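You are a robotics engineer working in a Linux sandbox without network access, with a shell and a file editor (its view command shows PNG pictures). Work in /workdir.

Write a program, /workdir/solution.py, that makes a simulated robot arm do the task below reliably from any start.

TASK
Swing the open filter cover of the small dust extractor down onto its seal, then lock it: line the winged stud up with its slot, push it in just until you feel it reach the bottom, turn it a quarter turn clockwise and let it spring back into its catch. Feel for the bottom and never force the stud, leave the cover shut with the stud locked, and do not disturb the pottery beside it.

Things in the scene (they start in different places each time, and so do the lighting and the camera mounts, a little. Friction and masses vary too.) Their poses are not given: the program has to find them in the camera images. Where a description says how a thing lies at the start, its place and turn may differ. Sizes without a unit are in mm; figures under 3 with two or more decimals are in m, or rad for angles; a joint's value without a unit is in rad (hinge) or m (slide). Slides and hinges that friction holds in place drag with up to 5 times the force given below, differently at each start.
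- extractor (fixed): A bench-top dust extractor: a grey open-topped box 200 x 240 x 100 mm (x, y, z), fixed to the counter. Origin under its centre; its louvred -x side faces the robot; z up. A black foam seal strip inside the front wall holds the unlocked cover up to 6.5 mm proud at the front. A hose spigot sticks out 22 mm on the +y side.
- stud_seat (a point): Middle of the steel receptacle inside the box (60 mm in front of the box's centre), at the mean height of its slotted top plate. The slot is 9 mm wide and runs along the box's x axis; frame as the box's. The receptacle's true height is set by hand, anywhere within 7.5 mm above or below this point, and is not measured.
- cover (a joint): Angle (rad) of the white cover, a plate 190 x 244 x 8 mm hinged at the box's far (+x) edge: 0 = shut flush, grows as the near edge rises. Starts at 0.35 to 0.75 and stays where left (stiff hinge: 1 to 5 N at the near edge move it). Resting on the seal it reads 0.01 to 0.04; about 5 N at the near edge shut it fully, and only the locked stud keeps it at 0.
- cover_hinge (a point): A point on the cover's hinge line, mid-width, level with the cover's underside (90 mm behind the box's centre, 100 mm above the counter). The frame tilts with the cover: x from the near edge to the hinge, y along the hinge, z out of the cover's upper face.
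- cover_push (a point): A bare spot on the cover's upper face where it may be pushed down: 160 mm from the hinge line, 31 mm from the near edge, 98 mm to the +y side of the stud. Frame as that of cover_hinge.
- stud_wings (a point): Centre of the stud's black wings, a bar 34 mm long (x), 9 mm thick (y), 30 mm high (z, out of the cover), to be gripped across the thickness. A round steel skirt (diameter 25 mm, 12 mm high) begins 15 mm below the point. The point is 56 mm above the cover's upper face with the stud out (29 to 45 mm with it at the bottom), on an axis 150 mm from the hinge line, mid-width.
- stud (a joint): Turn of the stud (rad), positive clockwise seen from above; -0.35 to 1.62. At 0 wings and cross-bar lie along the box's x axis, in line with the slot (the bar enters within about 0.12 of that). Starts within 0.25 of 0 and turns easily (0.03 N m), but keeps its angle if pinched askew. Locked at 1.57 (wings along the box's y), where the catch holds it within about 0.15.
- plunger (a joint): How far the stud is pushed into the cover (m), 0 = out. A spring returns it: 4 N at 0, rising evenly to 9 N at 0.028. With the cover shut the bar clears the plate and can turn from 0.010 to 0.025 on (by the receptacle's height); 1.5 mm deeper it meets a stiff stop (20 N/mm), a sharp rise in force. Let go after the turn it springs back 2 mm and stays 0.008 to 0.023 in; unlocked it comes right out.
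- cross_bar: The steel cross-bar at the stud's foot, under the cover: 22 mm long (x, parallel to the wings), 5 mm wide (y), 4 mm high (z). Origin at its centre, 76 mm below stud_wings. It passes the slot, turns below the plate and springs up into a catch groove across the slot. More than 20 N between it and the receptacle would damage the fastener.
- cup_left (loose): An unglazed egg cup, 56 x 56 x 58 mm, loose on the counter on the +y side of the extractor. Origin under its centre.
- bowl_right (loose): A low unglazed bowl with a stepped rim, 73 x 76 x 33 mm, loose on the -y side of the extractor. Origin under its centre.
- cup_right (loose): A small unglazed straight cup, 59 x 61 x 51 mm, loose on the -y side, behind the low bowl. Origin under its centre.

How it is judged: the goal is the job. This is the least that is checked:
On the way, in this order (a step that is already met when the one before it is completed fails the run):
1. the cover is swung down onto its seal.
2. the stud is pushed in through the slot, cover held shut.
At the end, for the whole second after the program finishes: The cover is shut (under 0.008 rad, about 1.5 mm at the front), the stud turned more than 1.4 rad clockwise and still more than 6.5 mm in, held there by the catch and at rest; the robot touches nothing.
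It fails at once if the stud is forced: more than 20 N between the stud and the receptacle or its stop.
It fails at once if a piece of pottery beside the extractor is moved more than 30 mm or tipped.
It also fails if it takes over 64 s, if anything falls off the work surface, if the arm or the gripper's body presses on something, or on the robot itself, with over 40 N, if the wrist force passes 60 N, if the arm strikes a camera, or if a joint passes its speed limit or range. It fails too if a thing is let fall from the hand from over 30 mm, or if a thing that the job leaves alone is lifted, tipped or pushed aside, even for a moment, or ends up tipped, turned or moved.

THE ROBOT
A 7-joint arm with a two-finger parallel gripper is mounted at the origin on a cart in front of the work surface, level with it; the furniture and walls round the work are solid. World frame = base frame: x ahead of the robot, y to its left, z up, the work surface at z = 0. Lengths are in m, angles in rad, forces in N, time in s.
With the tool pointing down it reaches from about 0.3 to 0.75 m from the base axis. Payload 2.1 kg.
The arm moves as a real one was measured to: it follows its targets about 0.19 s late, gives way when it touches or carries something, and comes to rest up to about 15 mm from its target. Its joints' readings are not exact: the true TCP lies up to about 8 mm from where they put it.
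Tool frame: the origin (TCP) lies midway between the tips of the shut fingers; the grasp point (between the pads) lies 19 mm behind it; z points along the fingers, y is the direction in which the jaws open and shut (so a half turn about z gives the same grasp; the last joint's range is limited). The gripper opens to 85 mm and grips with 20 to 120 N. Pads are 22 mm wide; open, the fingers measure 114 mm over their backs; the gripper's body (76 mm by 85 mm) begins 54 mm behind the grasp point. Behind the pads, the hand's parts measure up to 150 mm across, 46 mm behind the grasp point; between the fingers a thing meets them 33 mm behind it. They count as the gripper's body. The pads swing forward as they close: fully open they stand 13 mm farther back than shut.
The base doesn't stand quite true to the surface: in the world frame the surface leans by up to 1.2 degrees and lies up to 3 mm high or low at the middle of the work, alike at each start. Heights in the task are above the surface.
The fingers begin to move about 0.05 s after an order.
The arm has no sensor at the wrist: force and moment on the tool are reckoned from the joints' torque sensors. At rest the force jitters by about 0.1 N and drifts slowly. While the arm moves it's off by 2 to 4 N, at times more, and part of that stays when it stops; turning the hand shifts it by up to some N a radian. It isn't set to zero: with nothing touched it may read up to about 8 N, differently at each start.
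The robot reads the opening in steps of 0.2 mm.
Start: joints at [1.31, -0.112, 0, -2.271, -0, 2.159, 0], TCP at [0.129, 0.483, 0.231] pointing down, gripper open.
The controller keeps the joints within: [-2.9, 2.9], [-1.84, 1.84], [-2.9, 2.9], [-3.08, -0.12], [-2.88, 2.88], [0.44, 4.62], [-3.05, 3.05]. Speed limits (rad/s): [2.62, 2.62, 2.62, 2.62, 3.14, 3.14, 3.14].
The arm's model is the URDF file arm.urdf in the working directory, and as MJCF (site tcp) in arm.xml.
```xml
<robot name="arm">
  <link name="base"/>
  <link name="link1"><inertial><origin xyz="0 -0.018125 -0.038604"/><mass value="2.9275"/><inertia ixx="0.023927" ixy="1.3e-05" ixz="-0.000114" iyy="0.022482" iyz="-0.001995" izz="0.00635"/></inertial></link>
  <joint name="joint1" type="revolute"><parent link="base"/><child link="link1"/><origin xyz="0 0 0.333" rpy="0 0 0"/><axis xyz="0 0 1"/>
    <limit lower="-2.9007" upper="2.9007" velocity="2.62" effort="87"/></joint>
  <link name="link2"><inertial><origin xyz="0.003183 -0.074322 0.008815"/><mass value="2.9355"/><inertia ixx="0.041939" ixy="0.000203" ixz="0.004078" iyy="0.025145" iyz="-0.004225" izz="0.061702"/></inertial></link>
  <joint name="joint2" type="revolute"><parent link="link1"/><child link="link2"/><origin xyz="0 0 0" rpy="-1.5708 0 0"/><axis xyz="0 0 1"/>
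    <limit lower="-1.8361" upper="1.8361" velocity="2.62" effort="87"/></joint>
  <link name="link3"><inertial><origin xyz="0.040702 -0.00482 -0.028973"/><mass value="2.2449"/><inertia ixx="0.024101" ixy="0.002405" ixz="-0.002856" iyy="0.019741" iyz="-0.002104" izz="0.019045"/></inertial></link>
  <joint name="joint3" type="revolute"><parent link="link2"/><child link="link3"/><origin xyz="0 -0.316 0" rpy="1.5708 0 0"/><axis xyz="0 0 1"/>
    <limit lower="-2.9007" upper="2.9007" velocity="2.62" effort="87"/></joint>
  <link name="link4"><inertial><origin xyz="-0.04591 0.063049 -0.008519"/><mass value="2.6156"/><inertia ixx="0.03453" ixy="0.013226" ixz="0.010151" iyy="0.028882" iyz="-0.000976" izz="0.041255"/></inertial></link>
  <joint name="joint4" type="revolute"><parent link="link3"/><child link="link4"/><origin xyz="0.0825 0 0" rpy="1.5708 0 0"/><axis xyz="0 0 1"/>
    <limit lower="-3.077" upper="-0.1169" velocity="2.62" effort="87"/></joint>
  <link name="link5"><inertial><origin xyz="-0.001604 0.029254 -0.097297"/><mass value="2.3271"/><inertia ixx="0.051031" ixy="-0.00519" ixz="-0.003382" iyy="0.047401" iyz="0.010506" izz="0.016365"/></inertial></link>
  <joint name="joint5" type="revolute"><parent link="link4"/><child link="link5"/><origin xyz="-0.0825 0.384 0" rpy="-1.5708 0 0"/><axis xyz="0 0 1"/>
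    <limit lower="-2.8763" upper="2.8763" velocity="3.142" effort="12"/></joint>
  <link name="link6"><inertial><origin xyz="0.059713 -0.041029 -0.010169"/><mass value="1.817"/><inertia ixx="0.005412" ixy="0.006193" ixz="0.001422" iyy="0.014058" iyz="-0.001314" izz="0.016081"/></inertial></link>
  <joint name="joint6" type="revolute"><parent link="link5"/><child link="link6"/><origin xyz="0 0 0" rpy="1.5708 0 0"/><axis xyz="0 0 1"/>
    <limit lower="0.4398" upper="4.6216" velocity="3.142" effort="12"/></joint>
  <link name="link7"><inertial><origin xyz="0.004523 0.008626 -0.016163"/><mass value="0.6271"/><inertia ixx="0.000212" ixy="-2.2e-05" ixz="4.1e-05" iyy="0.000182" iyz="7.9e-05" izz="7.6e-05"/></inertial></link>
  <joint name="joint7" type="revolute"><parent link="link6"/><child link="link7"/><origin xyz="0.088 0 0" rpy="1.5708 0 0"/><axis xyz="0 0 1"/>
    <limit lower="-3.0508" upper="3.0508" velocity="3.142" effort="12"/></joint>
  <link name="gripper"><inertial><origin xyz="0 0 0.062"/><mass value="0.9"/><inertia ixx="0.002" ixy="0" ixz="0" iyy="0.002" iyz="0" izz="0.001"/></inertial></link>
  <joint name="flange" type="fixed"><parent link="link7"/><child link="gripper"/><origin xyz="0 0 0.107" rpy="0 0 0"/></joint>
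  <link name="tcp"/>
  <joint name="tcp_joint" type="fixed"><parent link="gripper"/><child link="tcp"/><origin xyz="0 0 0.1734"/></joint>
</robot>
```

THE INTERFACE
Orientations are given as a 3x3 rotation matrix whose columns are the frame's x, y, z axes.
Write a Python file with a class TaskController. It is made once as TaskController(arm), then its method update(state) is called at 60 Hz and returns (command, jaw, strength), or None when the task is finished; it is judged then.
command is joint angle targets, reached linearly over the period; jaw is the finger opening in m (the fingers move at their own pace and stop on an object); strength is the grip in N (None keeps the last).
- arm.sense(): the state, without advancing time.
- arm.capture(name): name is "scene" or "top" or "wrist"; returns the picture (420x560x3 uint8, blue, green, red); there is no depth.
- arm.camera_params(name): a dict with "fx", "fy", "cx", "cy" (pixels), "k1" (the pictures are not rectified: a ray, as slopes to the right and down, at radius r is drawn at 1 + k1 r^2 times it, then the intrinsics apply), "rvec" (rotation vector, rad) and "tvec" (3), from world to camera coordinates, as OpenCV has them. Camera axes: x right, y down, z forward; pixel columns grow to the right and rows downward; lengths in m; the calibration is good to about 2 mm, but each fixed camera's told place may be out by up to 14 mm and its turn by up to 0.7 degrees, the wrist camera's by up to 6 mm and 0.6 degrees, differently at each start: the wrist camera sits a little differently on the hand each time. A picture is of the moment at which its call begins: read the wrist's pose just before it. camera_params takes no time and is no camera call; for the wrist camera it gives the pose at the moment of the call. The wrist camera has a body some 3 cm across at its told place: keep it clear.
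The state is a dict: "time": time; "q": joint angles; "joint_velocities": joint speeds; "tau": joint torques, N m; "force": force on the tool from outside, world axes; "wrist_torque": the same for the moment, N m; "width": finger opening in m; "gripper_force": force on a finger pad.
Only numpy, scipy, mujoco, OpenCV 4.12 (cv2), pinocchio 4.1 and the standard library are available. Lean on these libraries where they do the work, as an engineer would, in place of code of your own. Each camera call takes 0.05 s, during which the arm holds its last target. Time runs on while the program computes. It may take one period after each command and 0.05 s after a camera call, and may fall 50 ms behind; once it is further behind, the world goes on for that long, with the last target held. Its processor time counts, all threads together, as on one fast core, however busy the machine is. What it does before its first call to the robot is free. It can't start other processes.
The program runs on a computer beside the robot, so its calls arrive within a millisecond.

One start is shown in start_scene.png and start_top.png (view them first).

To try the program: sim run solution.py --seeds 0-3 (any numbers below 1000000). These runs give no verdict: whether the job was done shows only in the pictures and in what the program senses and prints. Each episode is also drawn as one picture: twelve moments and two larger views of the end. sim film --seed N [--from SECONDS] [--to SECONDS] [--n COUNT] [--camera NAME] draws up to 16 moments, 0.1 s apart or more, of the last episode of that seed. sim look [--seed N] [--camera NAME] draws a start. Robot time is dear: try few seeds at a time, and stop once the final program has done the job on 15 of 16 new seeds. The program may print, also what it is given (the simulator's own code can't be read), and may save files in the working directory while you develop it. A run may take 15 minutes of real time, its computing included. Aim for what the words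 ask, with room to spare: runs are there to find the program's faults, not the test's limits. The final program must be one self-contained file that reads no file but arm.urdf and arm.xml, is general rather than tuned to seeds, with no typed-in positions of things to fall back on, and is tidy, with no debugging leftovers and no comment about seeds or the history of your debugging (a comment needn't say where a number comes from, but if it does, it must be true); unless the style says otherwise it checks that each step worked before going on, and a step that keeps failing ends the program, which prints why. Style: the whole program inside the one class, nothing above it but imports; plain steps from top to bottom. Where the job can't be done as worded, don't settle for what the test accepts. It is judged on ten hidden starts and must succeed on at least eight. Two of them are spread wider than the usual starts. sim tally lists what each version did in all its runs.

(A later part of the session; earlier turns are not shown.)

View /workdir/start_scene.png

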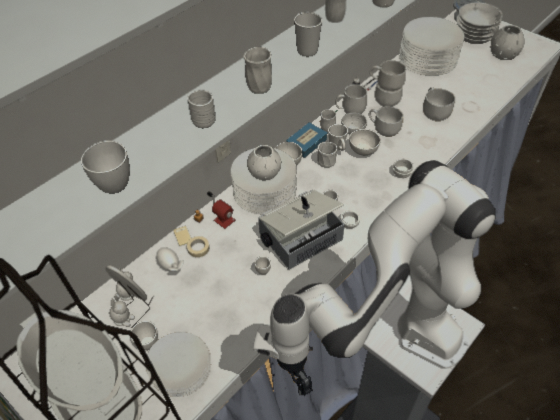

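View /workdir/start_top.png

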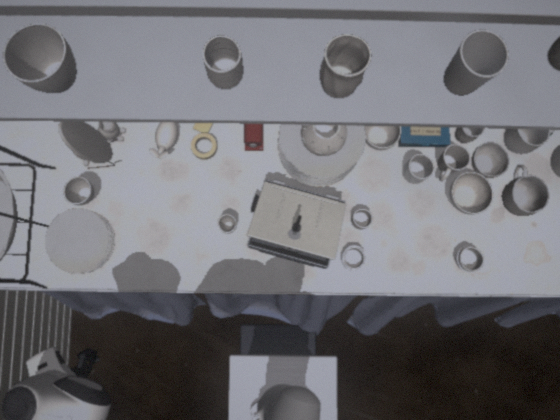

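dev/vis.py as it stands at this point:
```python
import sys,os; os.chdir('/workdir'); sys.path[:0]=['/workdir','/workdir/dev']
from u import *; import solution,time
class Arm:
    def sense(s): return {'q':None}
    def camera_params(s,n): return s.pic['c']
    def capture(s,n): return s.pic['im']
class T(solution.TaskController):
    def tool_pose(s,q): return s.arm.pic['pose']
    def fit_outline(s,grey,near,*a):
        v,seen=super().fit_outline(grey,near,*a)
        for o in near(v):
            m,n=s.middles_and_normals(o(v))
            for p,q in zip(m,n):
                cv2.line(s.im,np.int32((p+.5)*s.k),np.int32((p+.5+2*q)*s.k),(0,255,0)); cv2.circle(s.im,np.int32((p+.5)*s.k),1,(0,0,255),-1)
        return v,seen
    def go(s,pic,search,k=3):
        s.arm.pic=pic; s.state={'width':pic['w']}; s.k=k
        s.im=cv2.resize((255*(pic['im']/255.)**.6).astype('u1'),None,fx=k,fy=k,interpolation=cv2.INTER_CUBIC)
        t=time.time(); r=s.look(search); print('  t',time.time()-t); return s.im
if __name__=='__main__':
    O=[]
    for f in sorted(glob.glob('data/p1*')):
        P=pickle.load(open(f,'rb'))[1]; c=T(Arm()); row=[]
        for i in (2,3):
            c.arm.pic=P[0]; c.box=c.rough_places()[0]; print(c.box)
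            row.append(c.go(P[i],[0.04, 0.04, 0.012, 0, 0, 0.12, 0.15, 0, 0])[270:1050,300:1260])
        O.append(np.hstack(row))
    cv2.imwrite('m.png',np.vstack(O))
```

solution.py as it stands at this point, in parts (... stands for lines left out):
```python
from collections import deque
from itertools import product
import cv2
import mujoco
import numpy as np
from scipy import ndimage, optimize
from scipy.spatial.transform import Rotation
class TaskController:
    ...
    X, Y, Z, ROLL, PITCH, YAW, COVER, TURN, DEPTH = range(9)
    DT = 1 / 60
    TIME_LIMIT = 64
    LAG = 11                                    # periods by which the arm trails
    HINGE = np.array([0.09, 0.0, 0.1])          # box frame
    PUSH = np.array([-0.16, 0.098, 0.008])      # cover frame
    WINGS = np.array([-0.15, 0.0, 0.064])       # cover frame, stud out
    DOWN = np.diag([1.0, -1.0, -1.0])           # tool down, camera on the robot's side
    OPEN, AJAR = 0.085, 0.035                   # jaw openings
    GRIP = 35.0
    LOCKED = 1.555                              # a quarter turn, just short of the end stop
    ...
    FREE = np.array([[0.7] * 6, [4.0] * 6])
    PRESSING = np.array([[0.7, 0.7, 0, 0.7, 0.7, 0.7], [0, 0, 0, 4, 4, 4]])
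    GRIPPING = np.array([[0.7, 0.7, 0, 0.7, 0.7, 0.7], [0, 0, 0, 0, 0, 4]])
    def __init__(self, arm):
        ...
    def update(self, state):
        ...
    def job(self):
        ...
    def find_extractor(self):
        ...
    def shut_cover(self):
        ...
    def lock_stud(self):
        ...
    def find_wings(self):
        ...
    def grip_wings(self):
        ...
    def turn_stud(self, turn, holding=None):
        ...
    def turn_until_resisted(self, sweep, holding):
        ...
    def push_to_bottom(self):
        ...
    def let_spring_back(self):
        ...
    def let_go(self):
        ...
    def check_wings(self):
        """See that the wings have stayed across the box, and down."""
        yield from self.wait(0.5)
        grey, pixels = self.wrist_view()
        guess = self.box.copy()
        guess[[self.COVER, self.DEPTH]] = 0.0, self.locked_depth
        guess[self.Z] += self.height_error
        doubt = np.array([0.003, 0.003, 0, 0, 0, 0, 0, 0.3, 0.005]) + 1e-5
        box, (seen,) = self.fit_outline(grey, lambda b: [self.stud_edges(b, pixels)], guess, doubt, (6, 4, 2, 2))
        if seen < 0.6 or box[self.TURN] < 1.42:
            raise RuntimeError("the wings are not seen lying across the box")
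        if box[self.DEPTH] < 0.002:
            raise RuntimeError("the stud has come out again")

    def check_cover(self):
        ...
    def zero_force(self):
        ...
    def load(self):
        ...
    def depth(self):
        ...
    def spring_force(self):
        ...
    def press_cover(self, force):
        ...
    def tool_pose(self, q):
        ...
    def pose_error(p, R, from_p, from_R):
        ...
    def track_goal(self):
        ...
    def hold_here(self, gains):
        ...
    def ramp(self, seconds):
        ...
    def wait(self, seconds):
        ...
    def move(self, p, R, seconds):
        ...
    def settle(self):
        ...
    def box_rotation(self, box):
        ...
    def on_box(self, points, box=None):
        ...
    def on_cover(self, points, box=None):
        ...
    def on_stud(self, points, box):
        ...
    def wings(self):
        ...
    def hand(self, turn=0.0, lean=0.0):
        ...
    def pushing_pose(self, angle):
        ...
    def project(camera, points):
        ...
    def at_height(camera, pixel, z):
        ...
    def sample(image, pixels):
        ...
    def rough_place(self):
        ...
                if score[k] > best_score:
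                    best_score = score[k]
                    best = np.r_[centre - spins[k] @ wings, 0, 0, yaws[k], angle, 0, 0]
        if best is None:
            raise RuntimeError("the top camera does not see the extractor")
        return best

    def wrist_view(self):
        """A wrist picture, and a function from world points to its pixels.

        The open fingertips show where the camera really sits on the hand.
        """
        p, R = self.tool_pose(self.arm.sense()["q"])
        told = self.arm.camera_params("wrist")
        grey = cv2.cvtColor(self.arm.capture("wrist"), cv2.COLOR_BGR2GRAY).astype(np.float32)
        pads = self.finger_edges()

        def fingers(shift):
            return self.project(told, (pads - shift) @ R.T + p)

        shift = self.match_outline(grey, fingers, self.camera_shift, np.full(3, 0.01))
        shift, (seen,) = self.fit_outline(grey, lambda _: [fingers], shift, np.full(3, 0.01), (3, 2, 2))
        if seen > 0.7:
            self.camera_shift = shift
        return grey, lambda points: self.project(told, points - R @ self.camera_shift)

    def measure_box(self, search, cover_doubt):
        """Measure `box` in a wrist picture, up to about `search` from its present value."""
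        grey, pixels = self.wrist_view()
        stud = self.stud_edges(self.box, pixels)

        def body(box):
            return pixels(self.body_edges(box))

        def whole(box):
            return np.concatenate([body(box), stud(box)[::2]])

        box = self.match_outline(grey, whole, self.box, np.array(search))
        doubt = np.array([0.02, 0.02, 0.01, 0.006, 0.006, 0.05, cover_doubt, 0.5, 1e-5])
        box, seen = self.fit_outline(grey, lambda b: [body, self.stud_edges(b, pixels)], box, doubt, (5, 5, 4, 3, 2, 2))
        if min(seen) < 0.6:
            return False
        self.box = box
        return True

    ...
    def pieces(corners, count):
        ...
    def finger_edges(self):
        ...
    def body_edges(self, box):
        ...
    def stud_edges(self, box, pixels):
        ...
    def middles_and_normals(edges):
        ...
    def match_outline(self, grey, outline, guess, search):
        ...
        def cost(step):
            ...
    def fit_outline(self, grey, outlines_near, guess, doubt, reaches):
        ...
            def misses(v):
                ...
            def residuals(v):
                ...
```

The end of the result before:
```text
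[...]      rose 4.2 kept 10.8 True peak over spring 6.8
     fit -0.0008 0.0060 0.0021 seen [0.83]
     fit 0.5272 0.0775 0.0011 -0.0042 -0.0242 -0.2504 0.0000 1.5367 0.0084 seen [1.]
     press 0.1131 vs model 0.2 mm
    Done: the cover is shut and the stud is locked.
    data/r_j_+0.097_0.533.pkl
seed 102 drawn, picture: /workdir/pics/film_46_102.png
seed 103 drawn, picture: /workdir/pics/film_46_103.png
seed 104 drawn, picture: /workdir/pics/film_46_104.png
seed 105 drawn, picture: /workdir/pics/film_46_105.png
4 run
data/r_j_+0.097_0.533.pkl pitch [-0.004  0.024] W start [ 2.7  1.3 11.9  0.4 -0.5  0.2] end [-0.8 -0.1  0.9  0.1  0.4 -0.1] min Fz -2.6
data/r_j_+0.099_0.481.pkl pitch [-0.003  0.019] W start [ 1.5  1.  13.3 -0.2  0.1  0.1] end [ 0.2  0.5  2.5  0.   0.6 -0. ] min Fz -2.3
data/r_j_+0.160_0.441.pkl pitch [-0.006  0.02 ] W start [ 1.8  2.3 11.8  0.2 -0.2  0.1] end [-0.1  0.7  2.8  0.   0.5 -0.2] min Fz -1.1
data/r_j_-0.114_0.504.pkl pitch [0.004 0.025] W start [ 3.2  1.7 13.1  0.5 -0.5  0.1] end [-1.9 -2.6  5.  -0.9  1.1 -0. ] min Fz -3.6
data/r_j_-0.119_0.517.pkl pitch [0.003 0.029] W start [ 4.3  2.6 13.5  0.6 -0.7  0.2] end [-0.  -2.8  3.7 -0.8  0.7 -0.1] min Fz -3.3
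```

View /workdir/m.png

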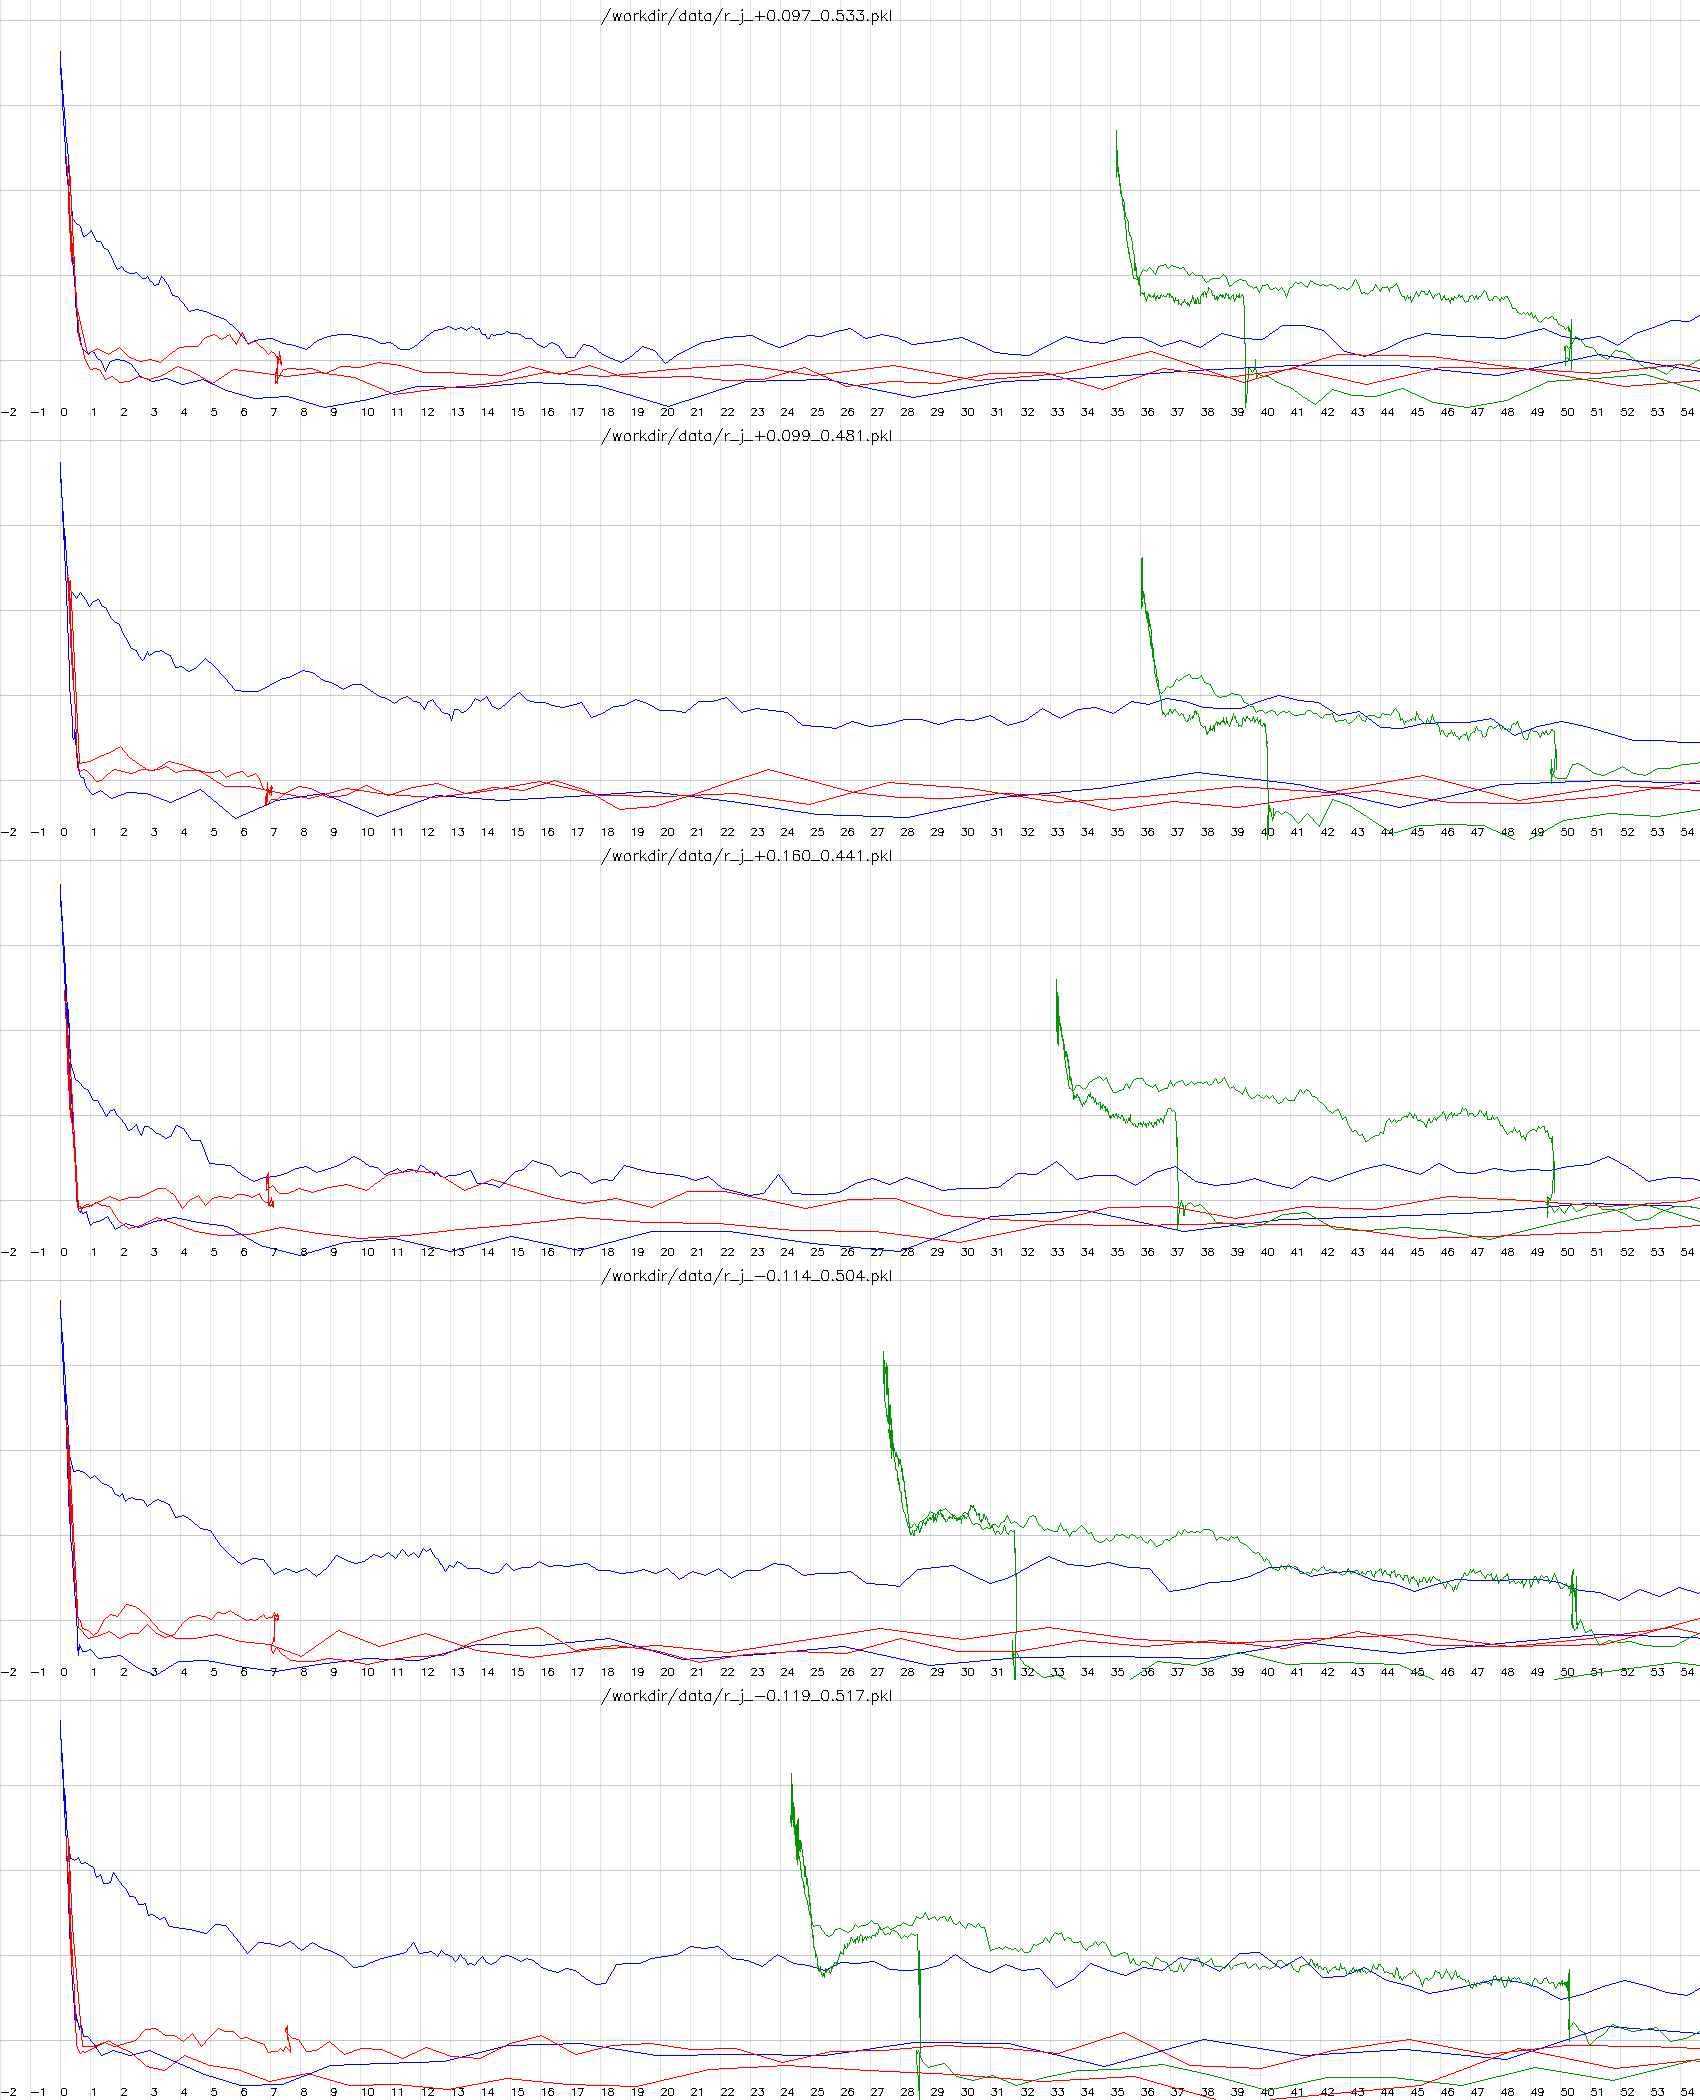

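```bash
cd /workdir; cat > dev/ff.py <<'E'
from vis import *
O=[]
for f in sorted(glob.glob('data/r_[cdghj]*')):
    L,P,box=pickle.load(open(f,'rb')); out=''
    for p in P[1:4]:
        if p['w']<.08: continue
        c=T(Arm()); c.arm.pic=p; c.state={'width':p['w']}; c.k=1; c.im=p['im'].copy(); S=[]
        def spy(*a):
            r=T.fit_outline(c,*a); S.append(r); return r
        c.fit_outline=spy; c.wrist_view(); out+=' | %s %.2f'%((S[0][0]*1e3).round(1),S[0][1][0])
    print(f[7:22],out)
    if 'j_-0.11' in f: O.append(c.im)
cv2.imwrite('m.png',cv2.resize(np.hstack(O),None,fx=1.6,fy=1.6))
E
cd dev; python3 ff.py
```

View /workdir/m.png

```text
c_+0.148_0.466.  | [-2.4  3.7  4. ] 1.00 | [-2.5  3.7  3.9] 1.00
c_+0.178_0.509.  | [-1.2 -4.8  5.4] 1.00 | [-1.2 -4.8  5.2] 1.00
c_-0.020_0.557.  | [-4.8  2.   2.6] 1.00 | [-4.8  2.1  2.5] 1.00
d_-0.016_0.495.  | [-5.4  0.4 -0.2] 1.00 | [-5.4  0.3 -0.1] 1.00 | [-5.5  0.4 -0. ] 0.89
d_-0.108_0.569.  | [1.3 0.1 1.3] 1.00 | [1.5 0.3 1.5] 1.00 | [1.4 0.2 1.5] 1.00
d_-0.124_0.544.  | [-2.6 -3.1  5.8] 1.00 | [-2.7 -3.1  5.7] 0.97 | [-2.8 -3.1  5.7] 1.00
d_-0.140_0.476.  | [-5.   1.8  3.3] 0.86 | [-5.1  1.7  3.2] 1.00 | [-5.3  1.7  3.3] 0.92
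g_+0.003_0.523.  | [-5.8 -0.   2.1] 1.00 | [-5.9 -0.   2.1] 1.00 | [-5.9  0.   1.8] 0.86
g_+0.099_0.481.  | [-0.1 -0.2 -4. ] 1.00 | [-0.1 -0.3 -4.1] 0.97 | [-0.1 -0.2 -4.3] 0.89
g_-0.037_0.566.  | [-4.5  1.1  3.7] 0.81 | [-4.7  1.1  3.5] 1.00 | [-4.5  1.1  3.5] 1.00
h_+0.097_0.533.  | [-0.7  6.   2.3] 0.83 | [-0.8  6.   2.2] 0.83 | [-0.8  6.   2.2] 0.83
h_+0.160_0.441.  | [-5.3 -1.   2.7] 1.00 | [-5.3 -1.   2.7] 1.00 | [-5.3 -1.   2.7] 0.86
h_-0.037_0.566.  | [-4.5  1.1  3.7] 0.81 | [-4.7  1.1  3.5] 1.00 | [-4.5  1.1  3.5] 1.00
h_-0.114_0.504.  | [-4.9  3.2  0.9] 1.00 | [-4.8  3.3  1. ] 1.00 | [-4.7  3.3  0.9] 0.92
j_+0.097_0.533.  | [-0.7  6.   2.3] 0.83 | [-0.8  6.   2.3] 0.83 | [-0.8  6.   2.1] 0.83
j_+0.099_0.481.  | [-0.1 -0.2 -4. ] 1.00 | [-0.1 -0.3 -4.1] 1.00 | [-0.2 -0.2 -4.3] 0.89
j_+0.160_0.441.  | [-5.3 -1.   2.7] 1.00 | [-5.3 -1.   2.7] 1.00 | [-5.3 -0.9  2.7] 0.92
j_-0.114_0.504.  | [-4.9  3.2  0.9] 1.00 | [-4.8  3.3  1. ] 1.00 | [-8.5  5.  -5.2] 0.75
j_-0.119_0.517.  | [0.2 3.3 4.4] 0.97 | [0.1 3.2 4.2] 1.00 | [-6.1  6.1 -5.9] 0.64
```

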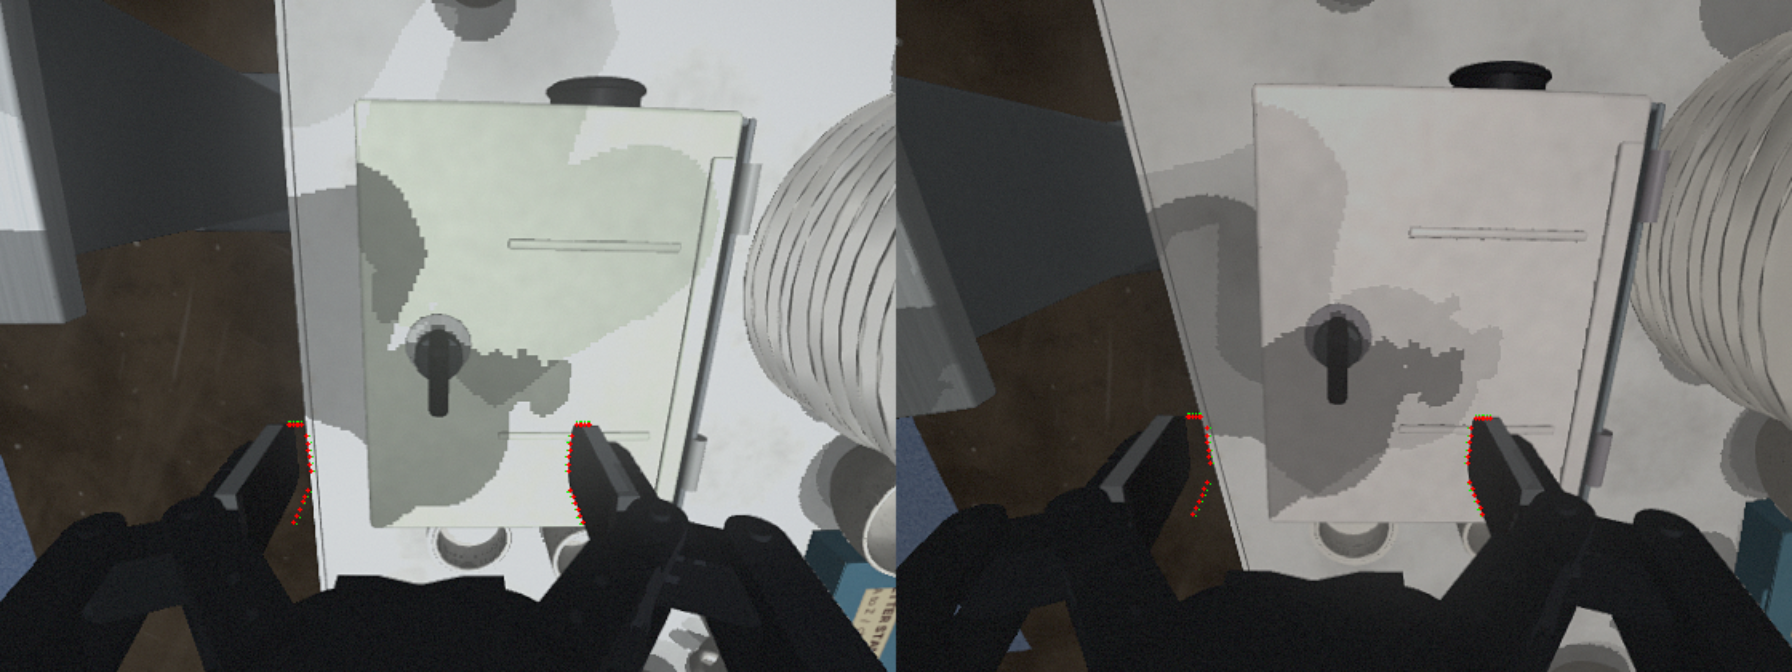

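```bash
cd /workdir; python3 - <<'E'
s=open('solution.py').read()
a=s.index("    def wrist_view"); b=s.index("    def measure_box")
s=s[:a]+'''    def wrist_view(self, calibrate):
        """A wrist picture, and a function from world points to its pixels.

        To `calibrate`, the open fingertips, which must lie against a light ground,
        show where the camera really sits on the hand.
        """
        p, R = self.tool_pose(self.arm.sense()["q"])
        told = self.arm.camera_params("wrist")
        grey = cv2.cvtColor(self.arm.capture("wrist"), cv2.COLOR_BGR2GRAY).astype(np.float32)
        pads = self.finger_edges()

        def fingers(shift):
            return self.project(told, (pads - shift) @ R.T + p)

        if calibrate:
            shift = self.match_outline(grey, fingers, np.zeros(3), np.full(3, 0.01))
            shift, (seen,) = self.fit_outline(grey, lambda _: [fingers], shift, np.full(3, 0.01), (3, 2, 2))
            if seen > 0.7:
                self.camera_shift = shift
        return grey, lambda points: self.project(told, points - R @ self.camera_shift)

'''+s[b:]
s=s.replace("self.wrist_view()\n        guess","self.wrist_view(calibrate=False)\n        guess").replace("self.wrist_view()\n        stud","self.wrist_view(calibrate=True)\n        stud")
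open('solution.py','w').write(s)
E
grep -n "wrist_view\|print" solution.py; sim run solution.py --seeds 300-315 | grep -v "drawn\|printed"
```

```text
80:                print(f"Trying the stud again: {why}.")
88:            print("Done: the cover is shut and the stud is locked.")
90:            print(f"Stopped: {why}.")
248:        grey, pixels = self.wrist_view(calibrate=False)
473:    def wrist_view(self, calibrate):
496:        grey, pixels = self.wrist_view(calibrate=True)
seed 300: ran (44.69 s, 1.54 s of it while the program computed)
  peaks (forces smoothed over 0.04 s; joint_speed as a share of its limit): {'wrist_N': 17.52, 'joint_speed': 0.42}
    Done: the cover is shut and the stud is locked.
seed 301: ran (45.17 s, 1.42 s of it while the program computed)
  peaks (forces smoothed over 0.04 s; joint_speed as a share of its limit): {'wrist_N': 21.61, 'joint_speed': 0.42}
    Done: the cover is shut and the stud is locked.
seed 302: ran (42.82 s, 1.43 s of it while the program computed)
  peaks (forces smoothed over 0.04 s; joint_speed as a share of its limit): {'wrist_N': 19.74, 'joint_speed': 0.42}
    Done: the cover is shut and the stud is locked.
seed 303: ran (44.95 s, 1.77 s of it while the program computed)
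  peaks (forces smoothed over 0.04 s; joint_speed as a share of its limit): {'wrist_N': 18.59, 'joint_speed': 0.42}
    Done: the cover is shut and the stud is locked.
seed 304: ran (44.13 s, 1.57 s of it while the program computed)
  peaks (forces smoothed over 0.04 s; joint_speed as a share of its limit): {'wrist_N': 17.73, 'joint_speed': 0.42}
    Done: the cover is shut and the stud is locked.
seed 305: ran (41.73 s, 1.68 s of it while the program computed)
  peaks (forces smoothed over 0.04 s; joint_speed as a share of its limit): {'wrist_N': 18.31, 'joint_speed': 0.43}
    Done: the cover is shut and the stud is locked.
seed 306: ran (42.06 s, 1.54 s of it while the program computed)
  peaks (forces smoothed over 0.04 s; joint_speed as a share of its limit): {'wrist_N': 20.77, 'joint_speed': 0.41}
    Done: the cover is shut and the stud is locked.
seed 307: ran (40.88 s, 1.43 s of it while the program computed)
  peaks (forces smoothed over 0.04 s; joint_speed as a share of its limit): {'wrist_N': 19.84, 'joint_speed': 0.41}
    Done: the cover is shut and the stud is locked.
seed 308: ran (42.03 s, 1.57 s of it while the program computed)
  peaks (forces smoothed over 0.04 s; joint_speed as a share of its limit): {'wrist_N': 18.88, 'joint_speed': 0.42}
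    Done: the cover is shut and the stud is locked.
seed 309: ran (41.95 s, 1.6 s of it while the program computed)
  peaks (forces smoothed over 0.04 s; joint_speed as a share of its limit): {'wrist_N': 20.72, 'joint_speed': 0.41}
    Done: the cover is shut and the stud is locked.
seed 310: ran (43.26 s, 1.51 s of it while the program computed)
  peaks (forces smoothed over 0.04 s; joint_speed as a share of its limit): {'wrist_N': 19.72, 'joint_speed': 0.43}
    Done: the cover is shut and the stud is locked.
seed 311: ran (41.22 s, 1.38 s of it while the program computed)
  peaks (forces smoothed over 0.04 s; joint_speed as a share of its limit): {'wrist_N': 21.21, 'joint_speed': 0.41}
    Done: the cover is shut and the stud is locked.
seed 312: ran (44.11 s, 1.72 s of it while the program computed)
  peaks (forces smoothed over 0.04 s; joint_speed as a share of its limit): {'wrist_N': 19.69, 'joint_speed': 0.41}
    Done: the cover is shut and the stud is locked.
seed 313: ran (44.24 s, 1.64 s of it while the program computed)
  peaks (forces smoothed over 0.04 s; joint_speed as a share of its limit): {'wrist_N': 19.19, 'joint_speed': 0.41}
    Done: the cover is shut and the stud is locked.
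seed 314: ran (42.09 s, 1.41 s of it while the program computed)
  peaks (forces smoothed over 0.04 s; joint_speed as a share of its limit): {'wrist_N': 18.95, 'joint_speed': 0.42}
    Done: the cover is shut and the stud is locked.
seed 315: ran (42.28 s, 1.82 s of it while the program computed)
  peaks (forces smoothed over 0.04 s; joint_speed as a share of its limit): {'wrist_N': 17.13, 'joint_speed': 0.43}
    Done: the cover is shut and the stud is locked.
16 run
```

```bash
cd /workdir; python3 -c "
import cv2,glob,numpy as np
T=[cv2.resize(cv2.imread(glob.glob('pics/film_*_%d.png'%s)[-1])[675:,:600],(480,360),interpolation=cv2.INTER_AREA) for s in range(300,316)]
cv2.imwrite('m.png',np.vstack([np.hstack(T[i:i+4]) for i in range(0,16,4)]))"; sim tally; sed -n 18,92p solution.py
```

View /workdir/m.png

```text
versions 1-2: 4 runs
version 3, dev/logged.py: 1 runs, on seeds 14; peak wrist force 22 N, highest fall 0 mm, largest shift of a thing to be left alone 0 mm
version 4, dev/logged.py: 2 runs, on seeds 13-14; peak wrist force 22 N, highest fall 0 mm, largest shift of a thing to be left alone 0 mm
version 5, dev/logged.py: 3 runs, on seeds 13-15; peak wrist force 22 N, highest fall 0 mm, largest shift of a thing to be left alone 0 mm
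version 6, dev/logged.py: 4 runs, on seeds 38,44-46; peak wrist force 21 N, highest fall 0 mm, largest shift of a thing to be left alone 0 mm
version 7, dev/logged.py: 2 runs, on seeds 44-45; peak wrist force 20 N, highest fall 0 mm, largest shift of a thing to be left alone 0 mm
version 8, dev/logged.py: 1 runs, on seeds 45; peak wrist force 19 N, highest fall 0 mm, largest shift of a thing to be left alone 0 mm
version 9, dev/logged.py: 3 runs, on seeds 100-102; peak wrist force 21 N, highest fall 0 mm, largest shift of a thing to be left alone 0 mm
version 10, dev/logged.py: 4 runs, on seeds 101,103-105; peak wrist force 21 N, highest fall 0 mm, largest shift of a thing to be left alone 0 mm
version 11, solution.py: 16 runs, on seeds 200-215; peak wrist force 22 N, highest fall 0 mm, largest shift of a thing to be left alone 0 mm
version 12, dev/logged.py: 1 runs, on seeds 208; peak wrist force 19 N, highest fall 0 mm, largest shift of a thing to be left alone 0 mm
version 13, dev/logged.py: 5 runs, on seeds 102-105,208; peak wrist force 22 N, highest fall 0 mm, largest shift of a thing to be left alone 0 mm
version 14, solution.py as it stands: 16 runs, on seeds 300-315; peak wrist force 22 N, highest fall 0 mm, largest shift of a thing to be left alone 0 mm

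    X, Y, Z, ROLL, PITCH, YAW, COVER, TURN, DEPTH = range(9)
    DT = 1 / 60
    TIME_LIMIT = 64
    LAG = 11                                    # periods by which the arm trails
    HINGE = np.array([0.09, 0.0, 0.1])          # box frame
    PUSH = np.array([-0.16, 0.098, 0.008])      # cover frame
    WINGS = np.array([-0.15, 0.0, 0.064])       # cover frame, stud out
    DOWN = np.diag([1.0, -1.0, -1.0])           # tool down, camera on the robot's side
    OPEN, AJAR = 0.085, 0.035                   # jaw openings
    GRIP = 35.0
    LOCKED = 1.555                              # a quarter turn, just short of the end stop

    # Feedback per axis (x, y, z, roll, pitch, yaw): proportional and integral gains.
    # Axes that a contact constrains get no integral, which would only build up force.
    FREE = np.array([[0.7] * 6, [4.0] * 6])
    PRESSING = np.array([[0.7, 0.7, 0, 0.7, 0.7, 0.7], [0, 0, 0, 4, 4, 4]])
    GRIPPING = np.array([[0.7, 0.7, 0, 0.7, 0.7, 0.7], [0, 0, 0, 0, 0, 4]])

    def __init__(self, arm):
        self.arm = arm
        self.model = mujoco.MjModel.from_xml_path("arm.xml")
        self.data = mujoco.MjData(self.model)
        self.command = None
        self.jaw = self.OPEN
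        self.gains = self.FREE
        self.error = np.zeros(6)
        self.trim = np.zeros(6)
        self.goals = deque(maxlen=self.LAG)
        self.forces = deque(maxlen=10)
        self.tare = np.zeros(3)
        self.camera_shift = np.zeros(3)
        self.box = None
        self.shut_height = None                 # of the fingertips on the shut cover
        self.out_height = None                  # of the hand on the stud, not yet pushed
        self.height_error = None                # of sight against touch
        self.locked_depth = None
        self.steps = self.job()

    def update(self, state):
        self.state = state
        self.p, self.R = self.tool_pose(state["q"])
        self.forces.append(state["force"])
        if self.command is None:
            self.command = np.array(state["q"], float)
            self.hold_here(self.FREE)
        try:
            next(self.steps)
        except StopIteration:
            return None
        self.track_goal()
        return self.command, self.jaw, self.GRIP

    # ------------------------------------------------------------------ the job

    def job(self):
        try:
            yield from self.find_extractor()
            yield from self.shut_cover()
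            try:
                yield from self.lock_stud()
            except RuntimeError as why:
                print(f"Trying the stud again: {why}.")
                yield from self.let_go()
                yield from self.lock_stud()
            yield from self.let_go()
            yield from self.check_wings()
            if self.state["time"] > self.TIME_LIMIT - 10:
                raise RuntimeError("the stud is locked, but no time is left to check the cover")
            yield from self.check_cover()
            print("Done: the cover is shut and the stud is locked.")
        except RuntimeError as why:
            print(f"Stopped: {why}.")
            yield from self.let_go()
```

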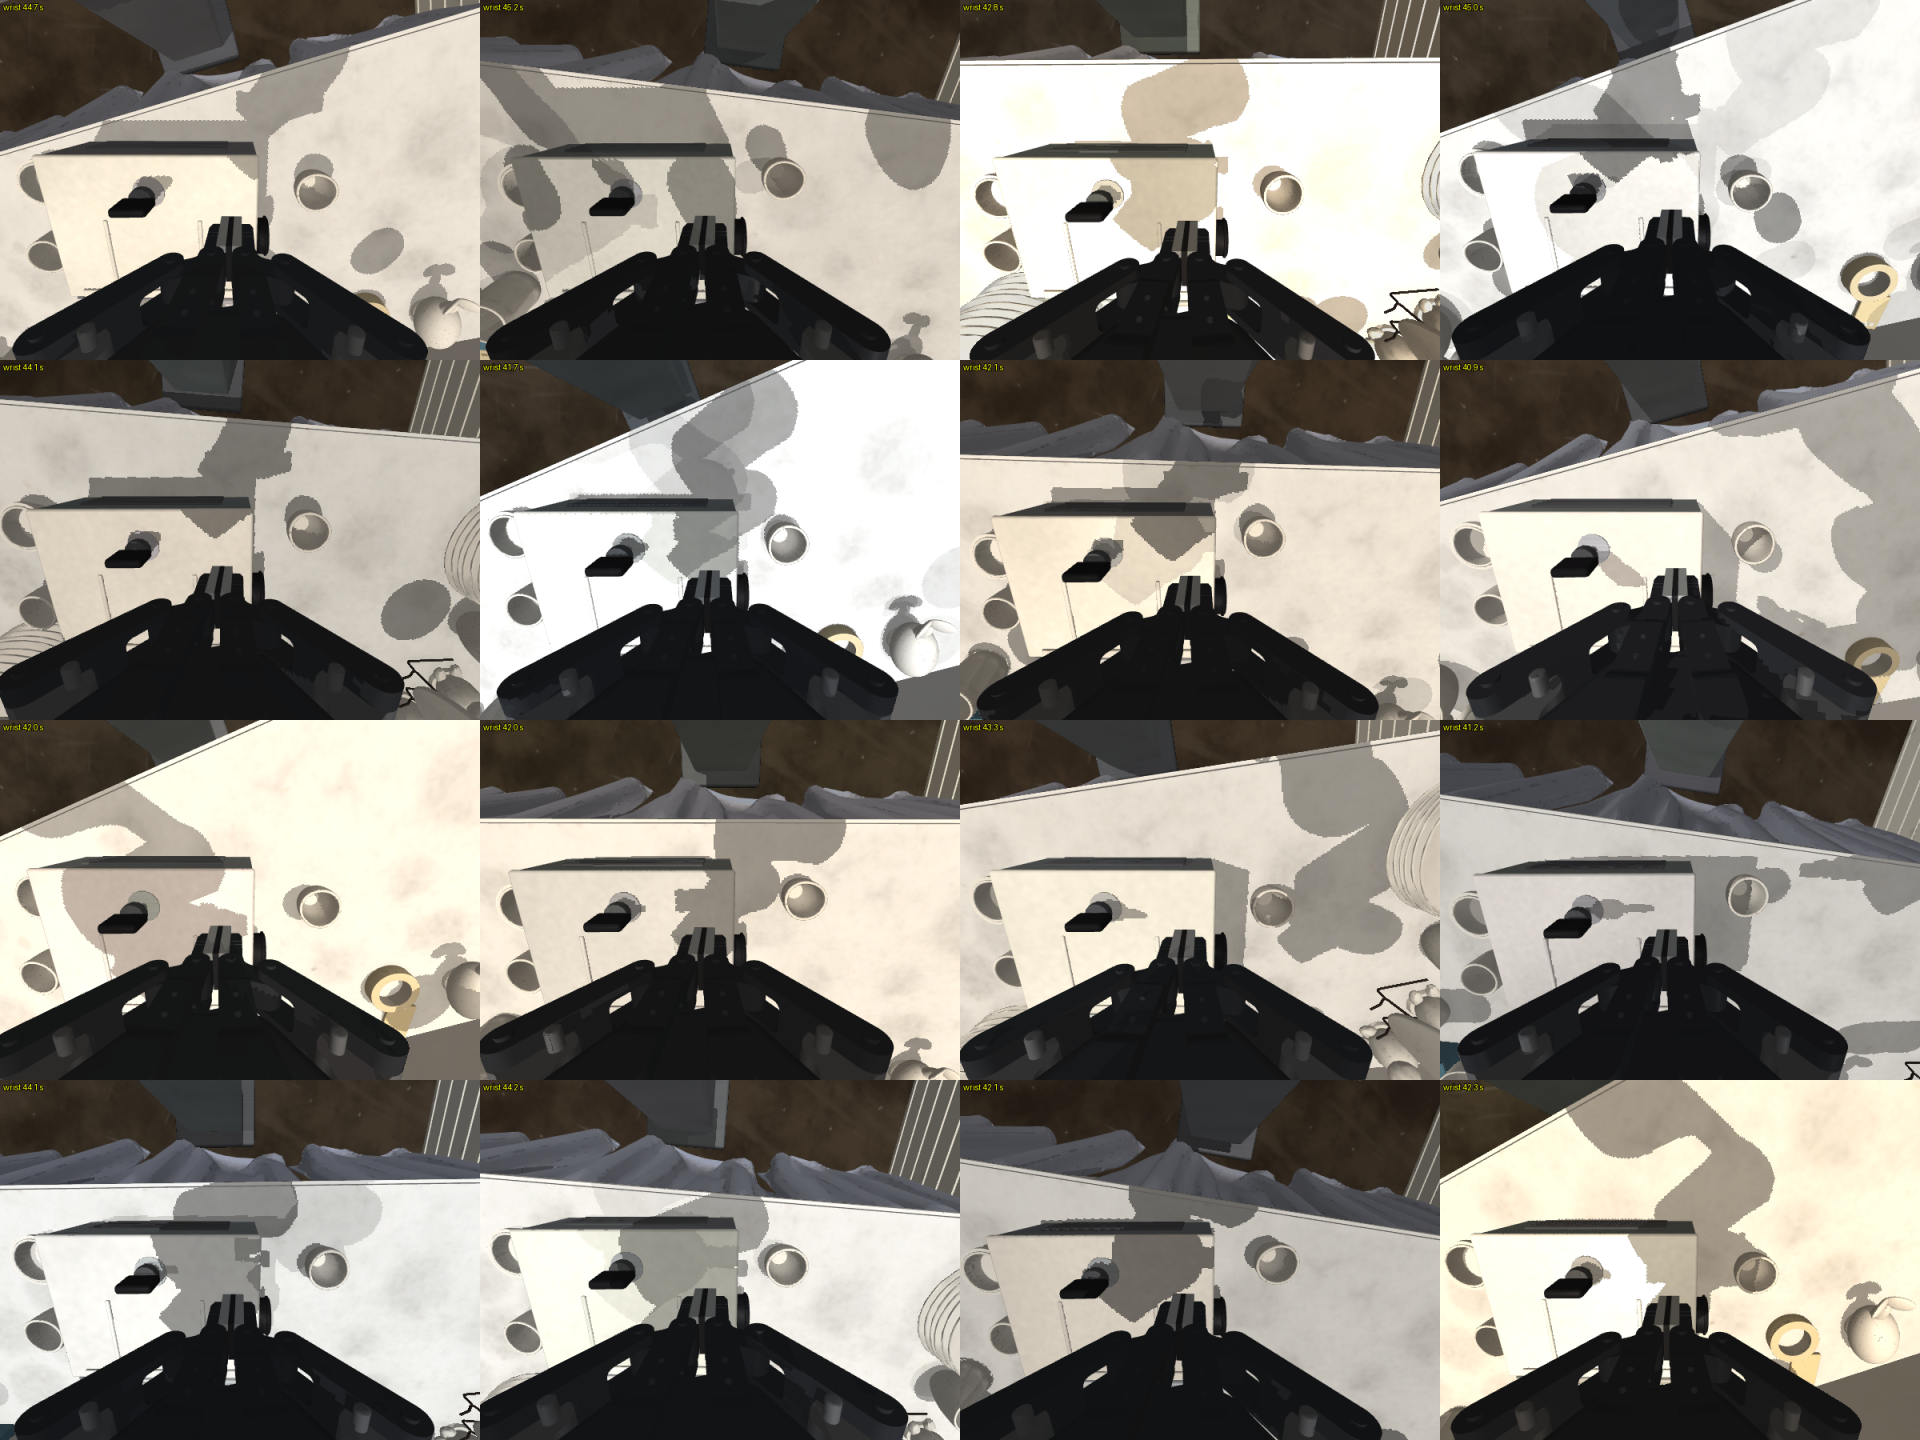

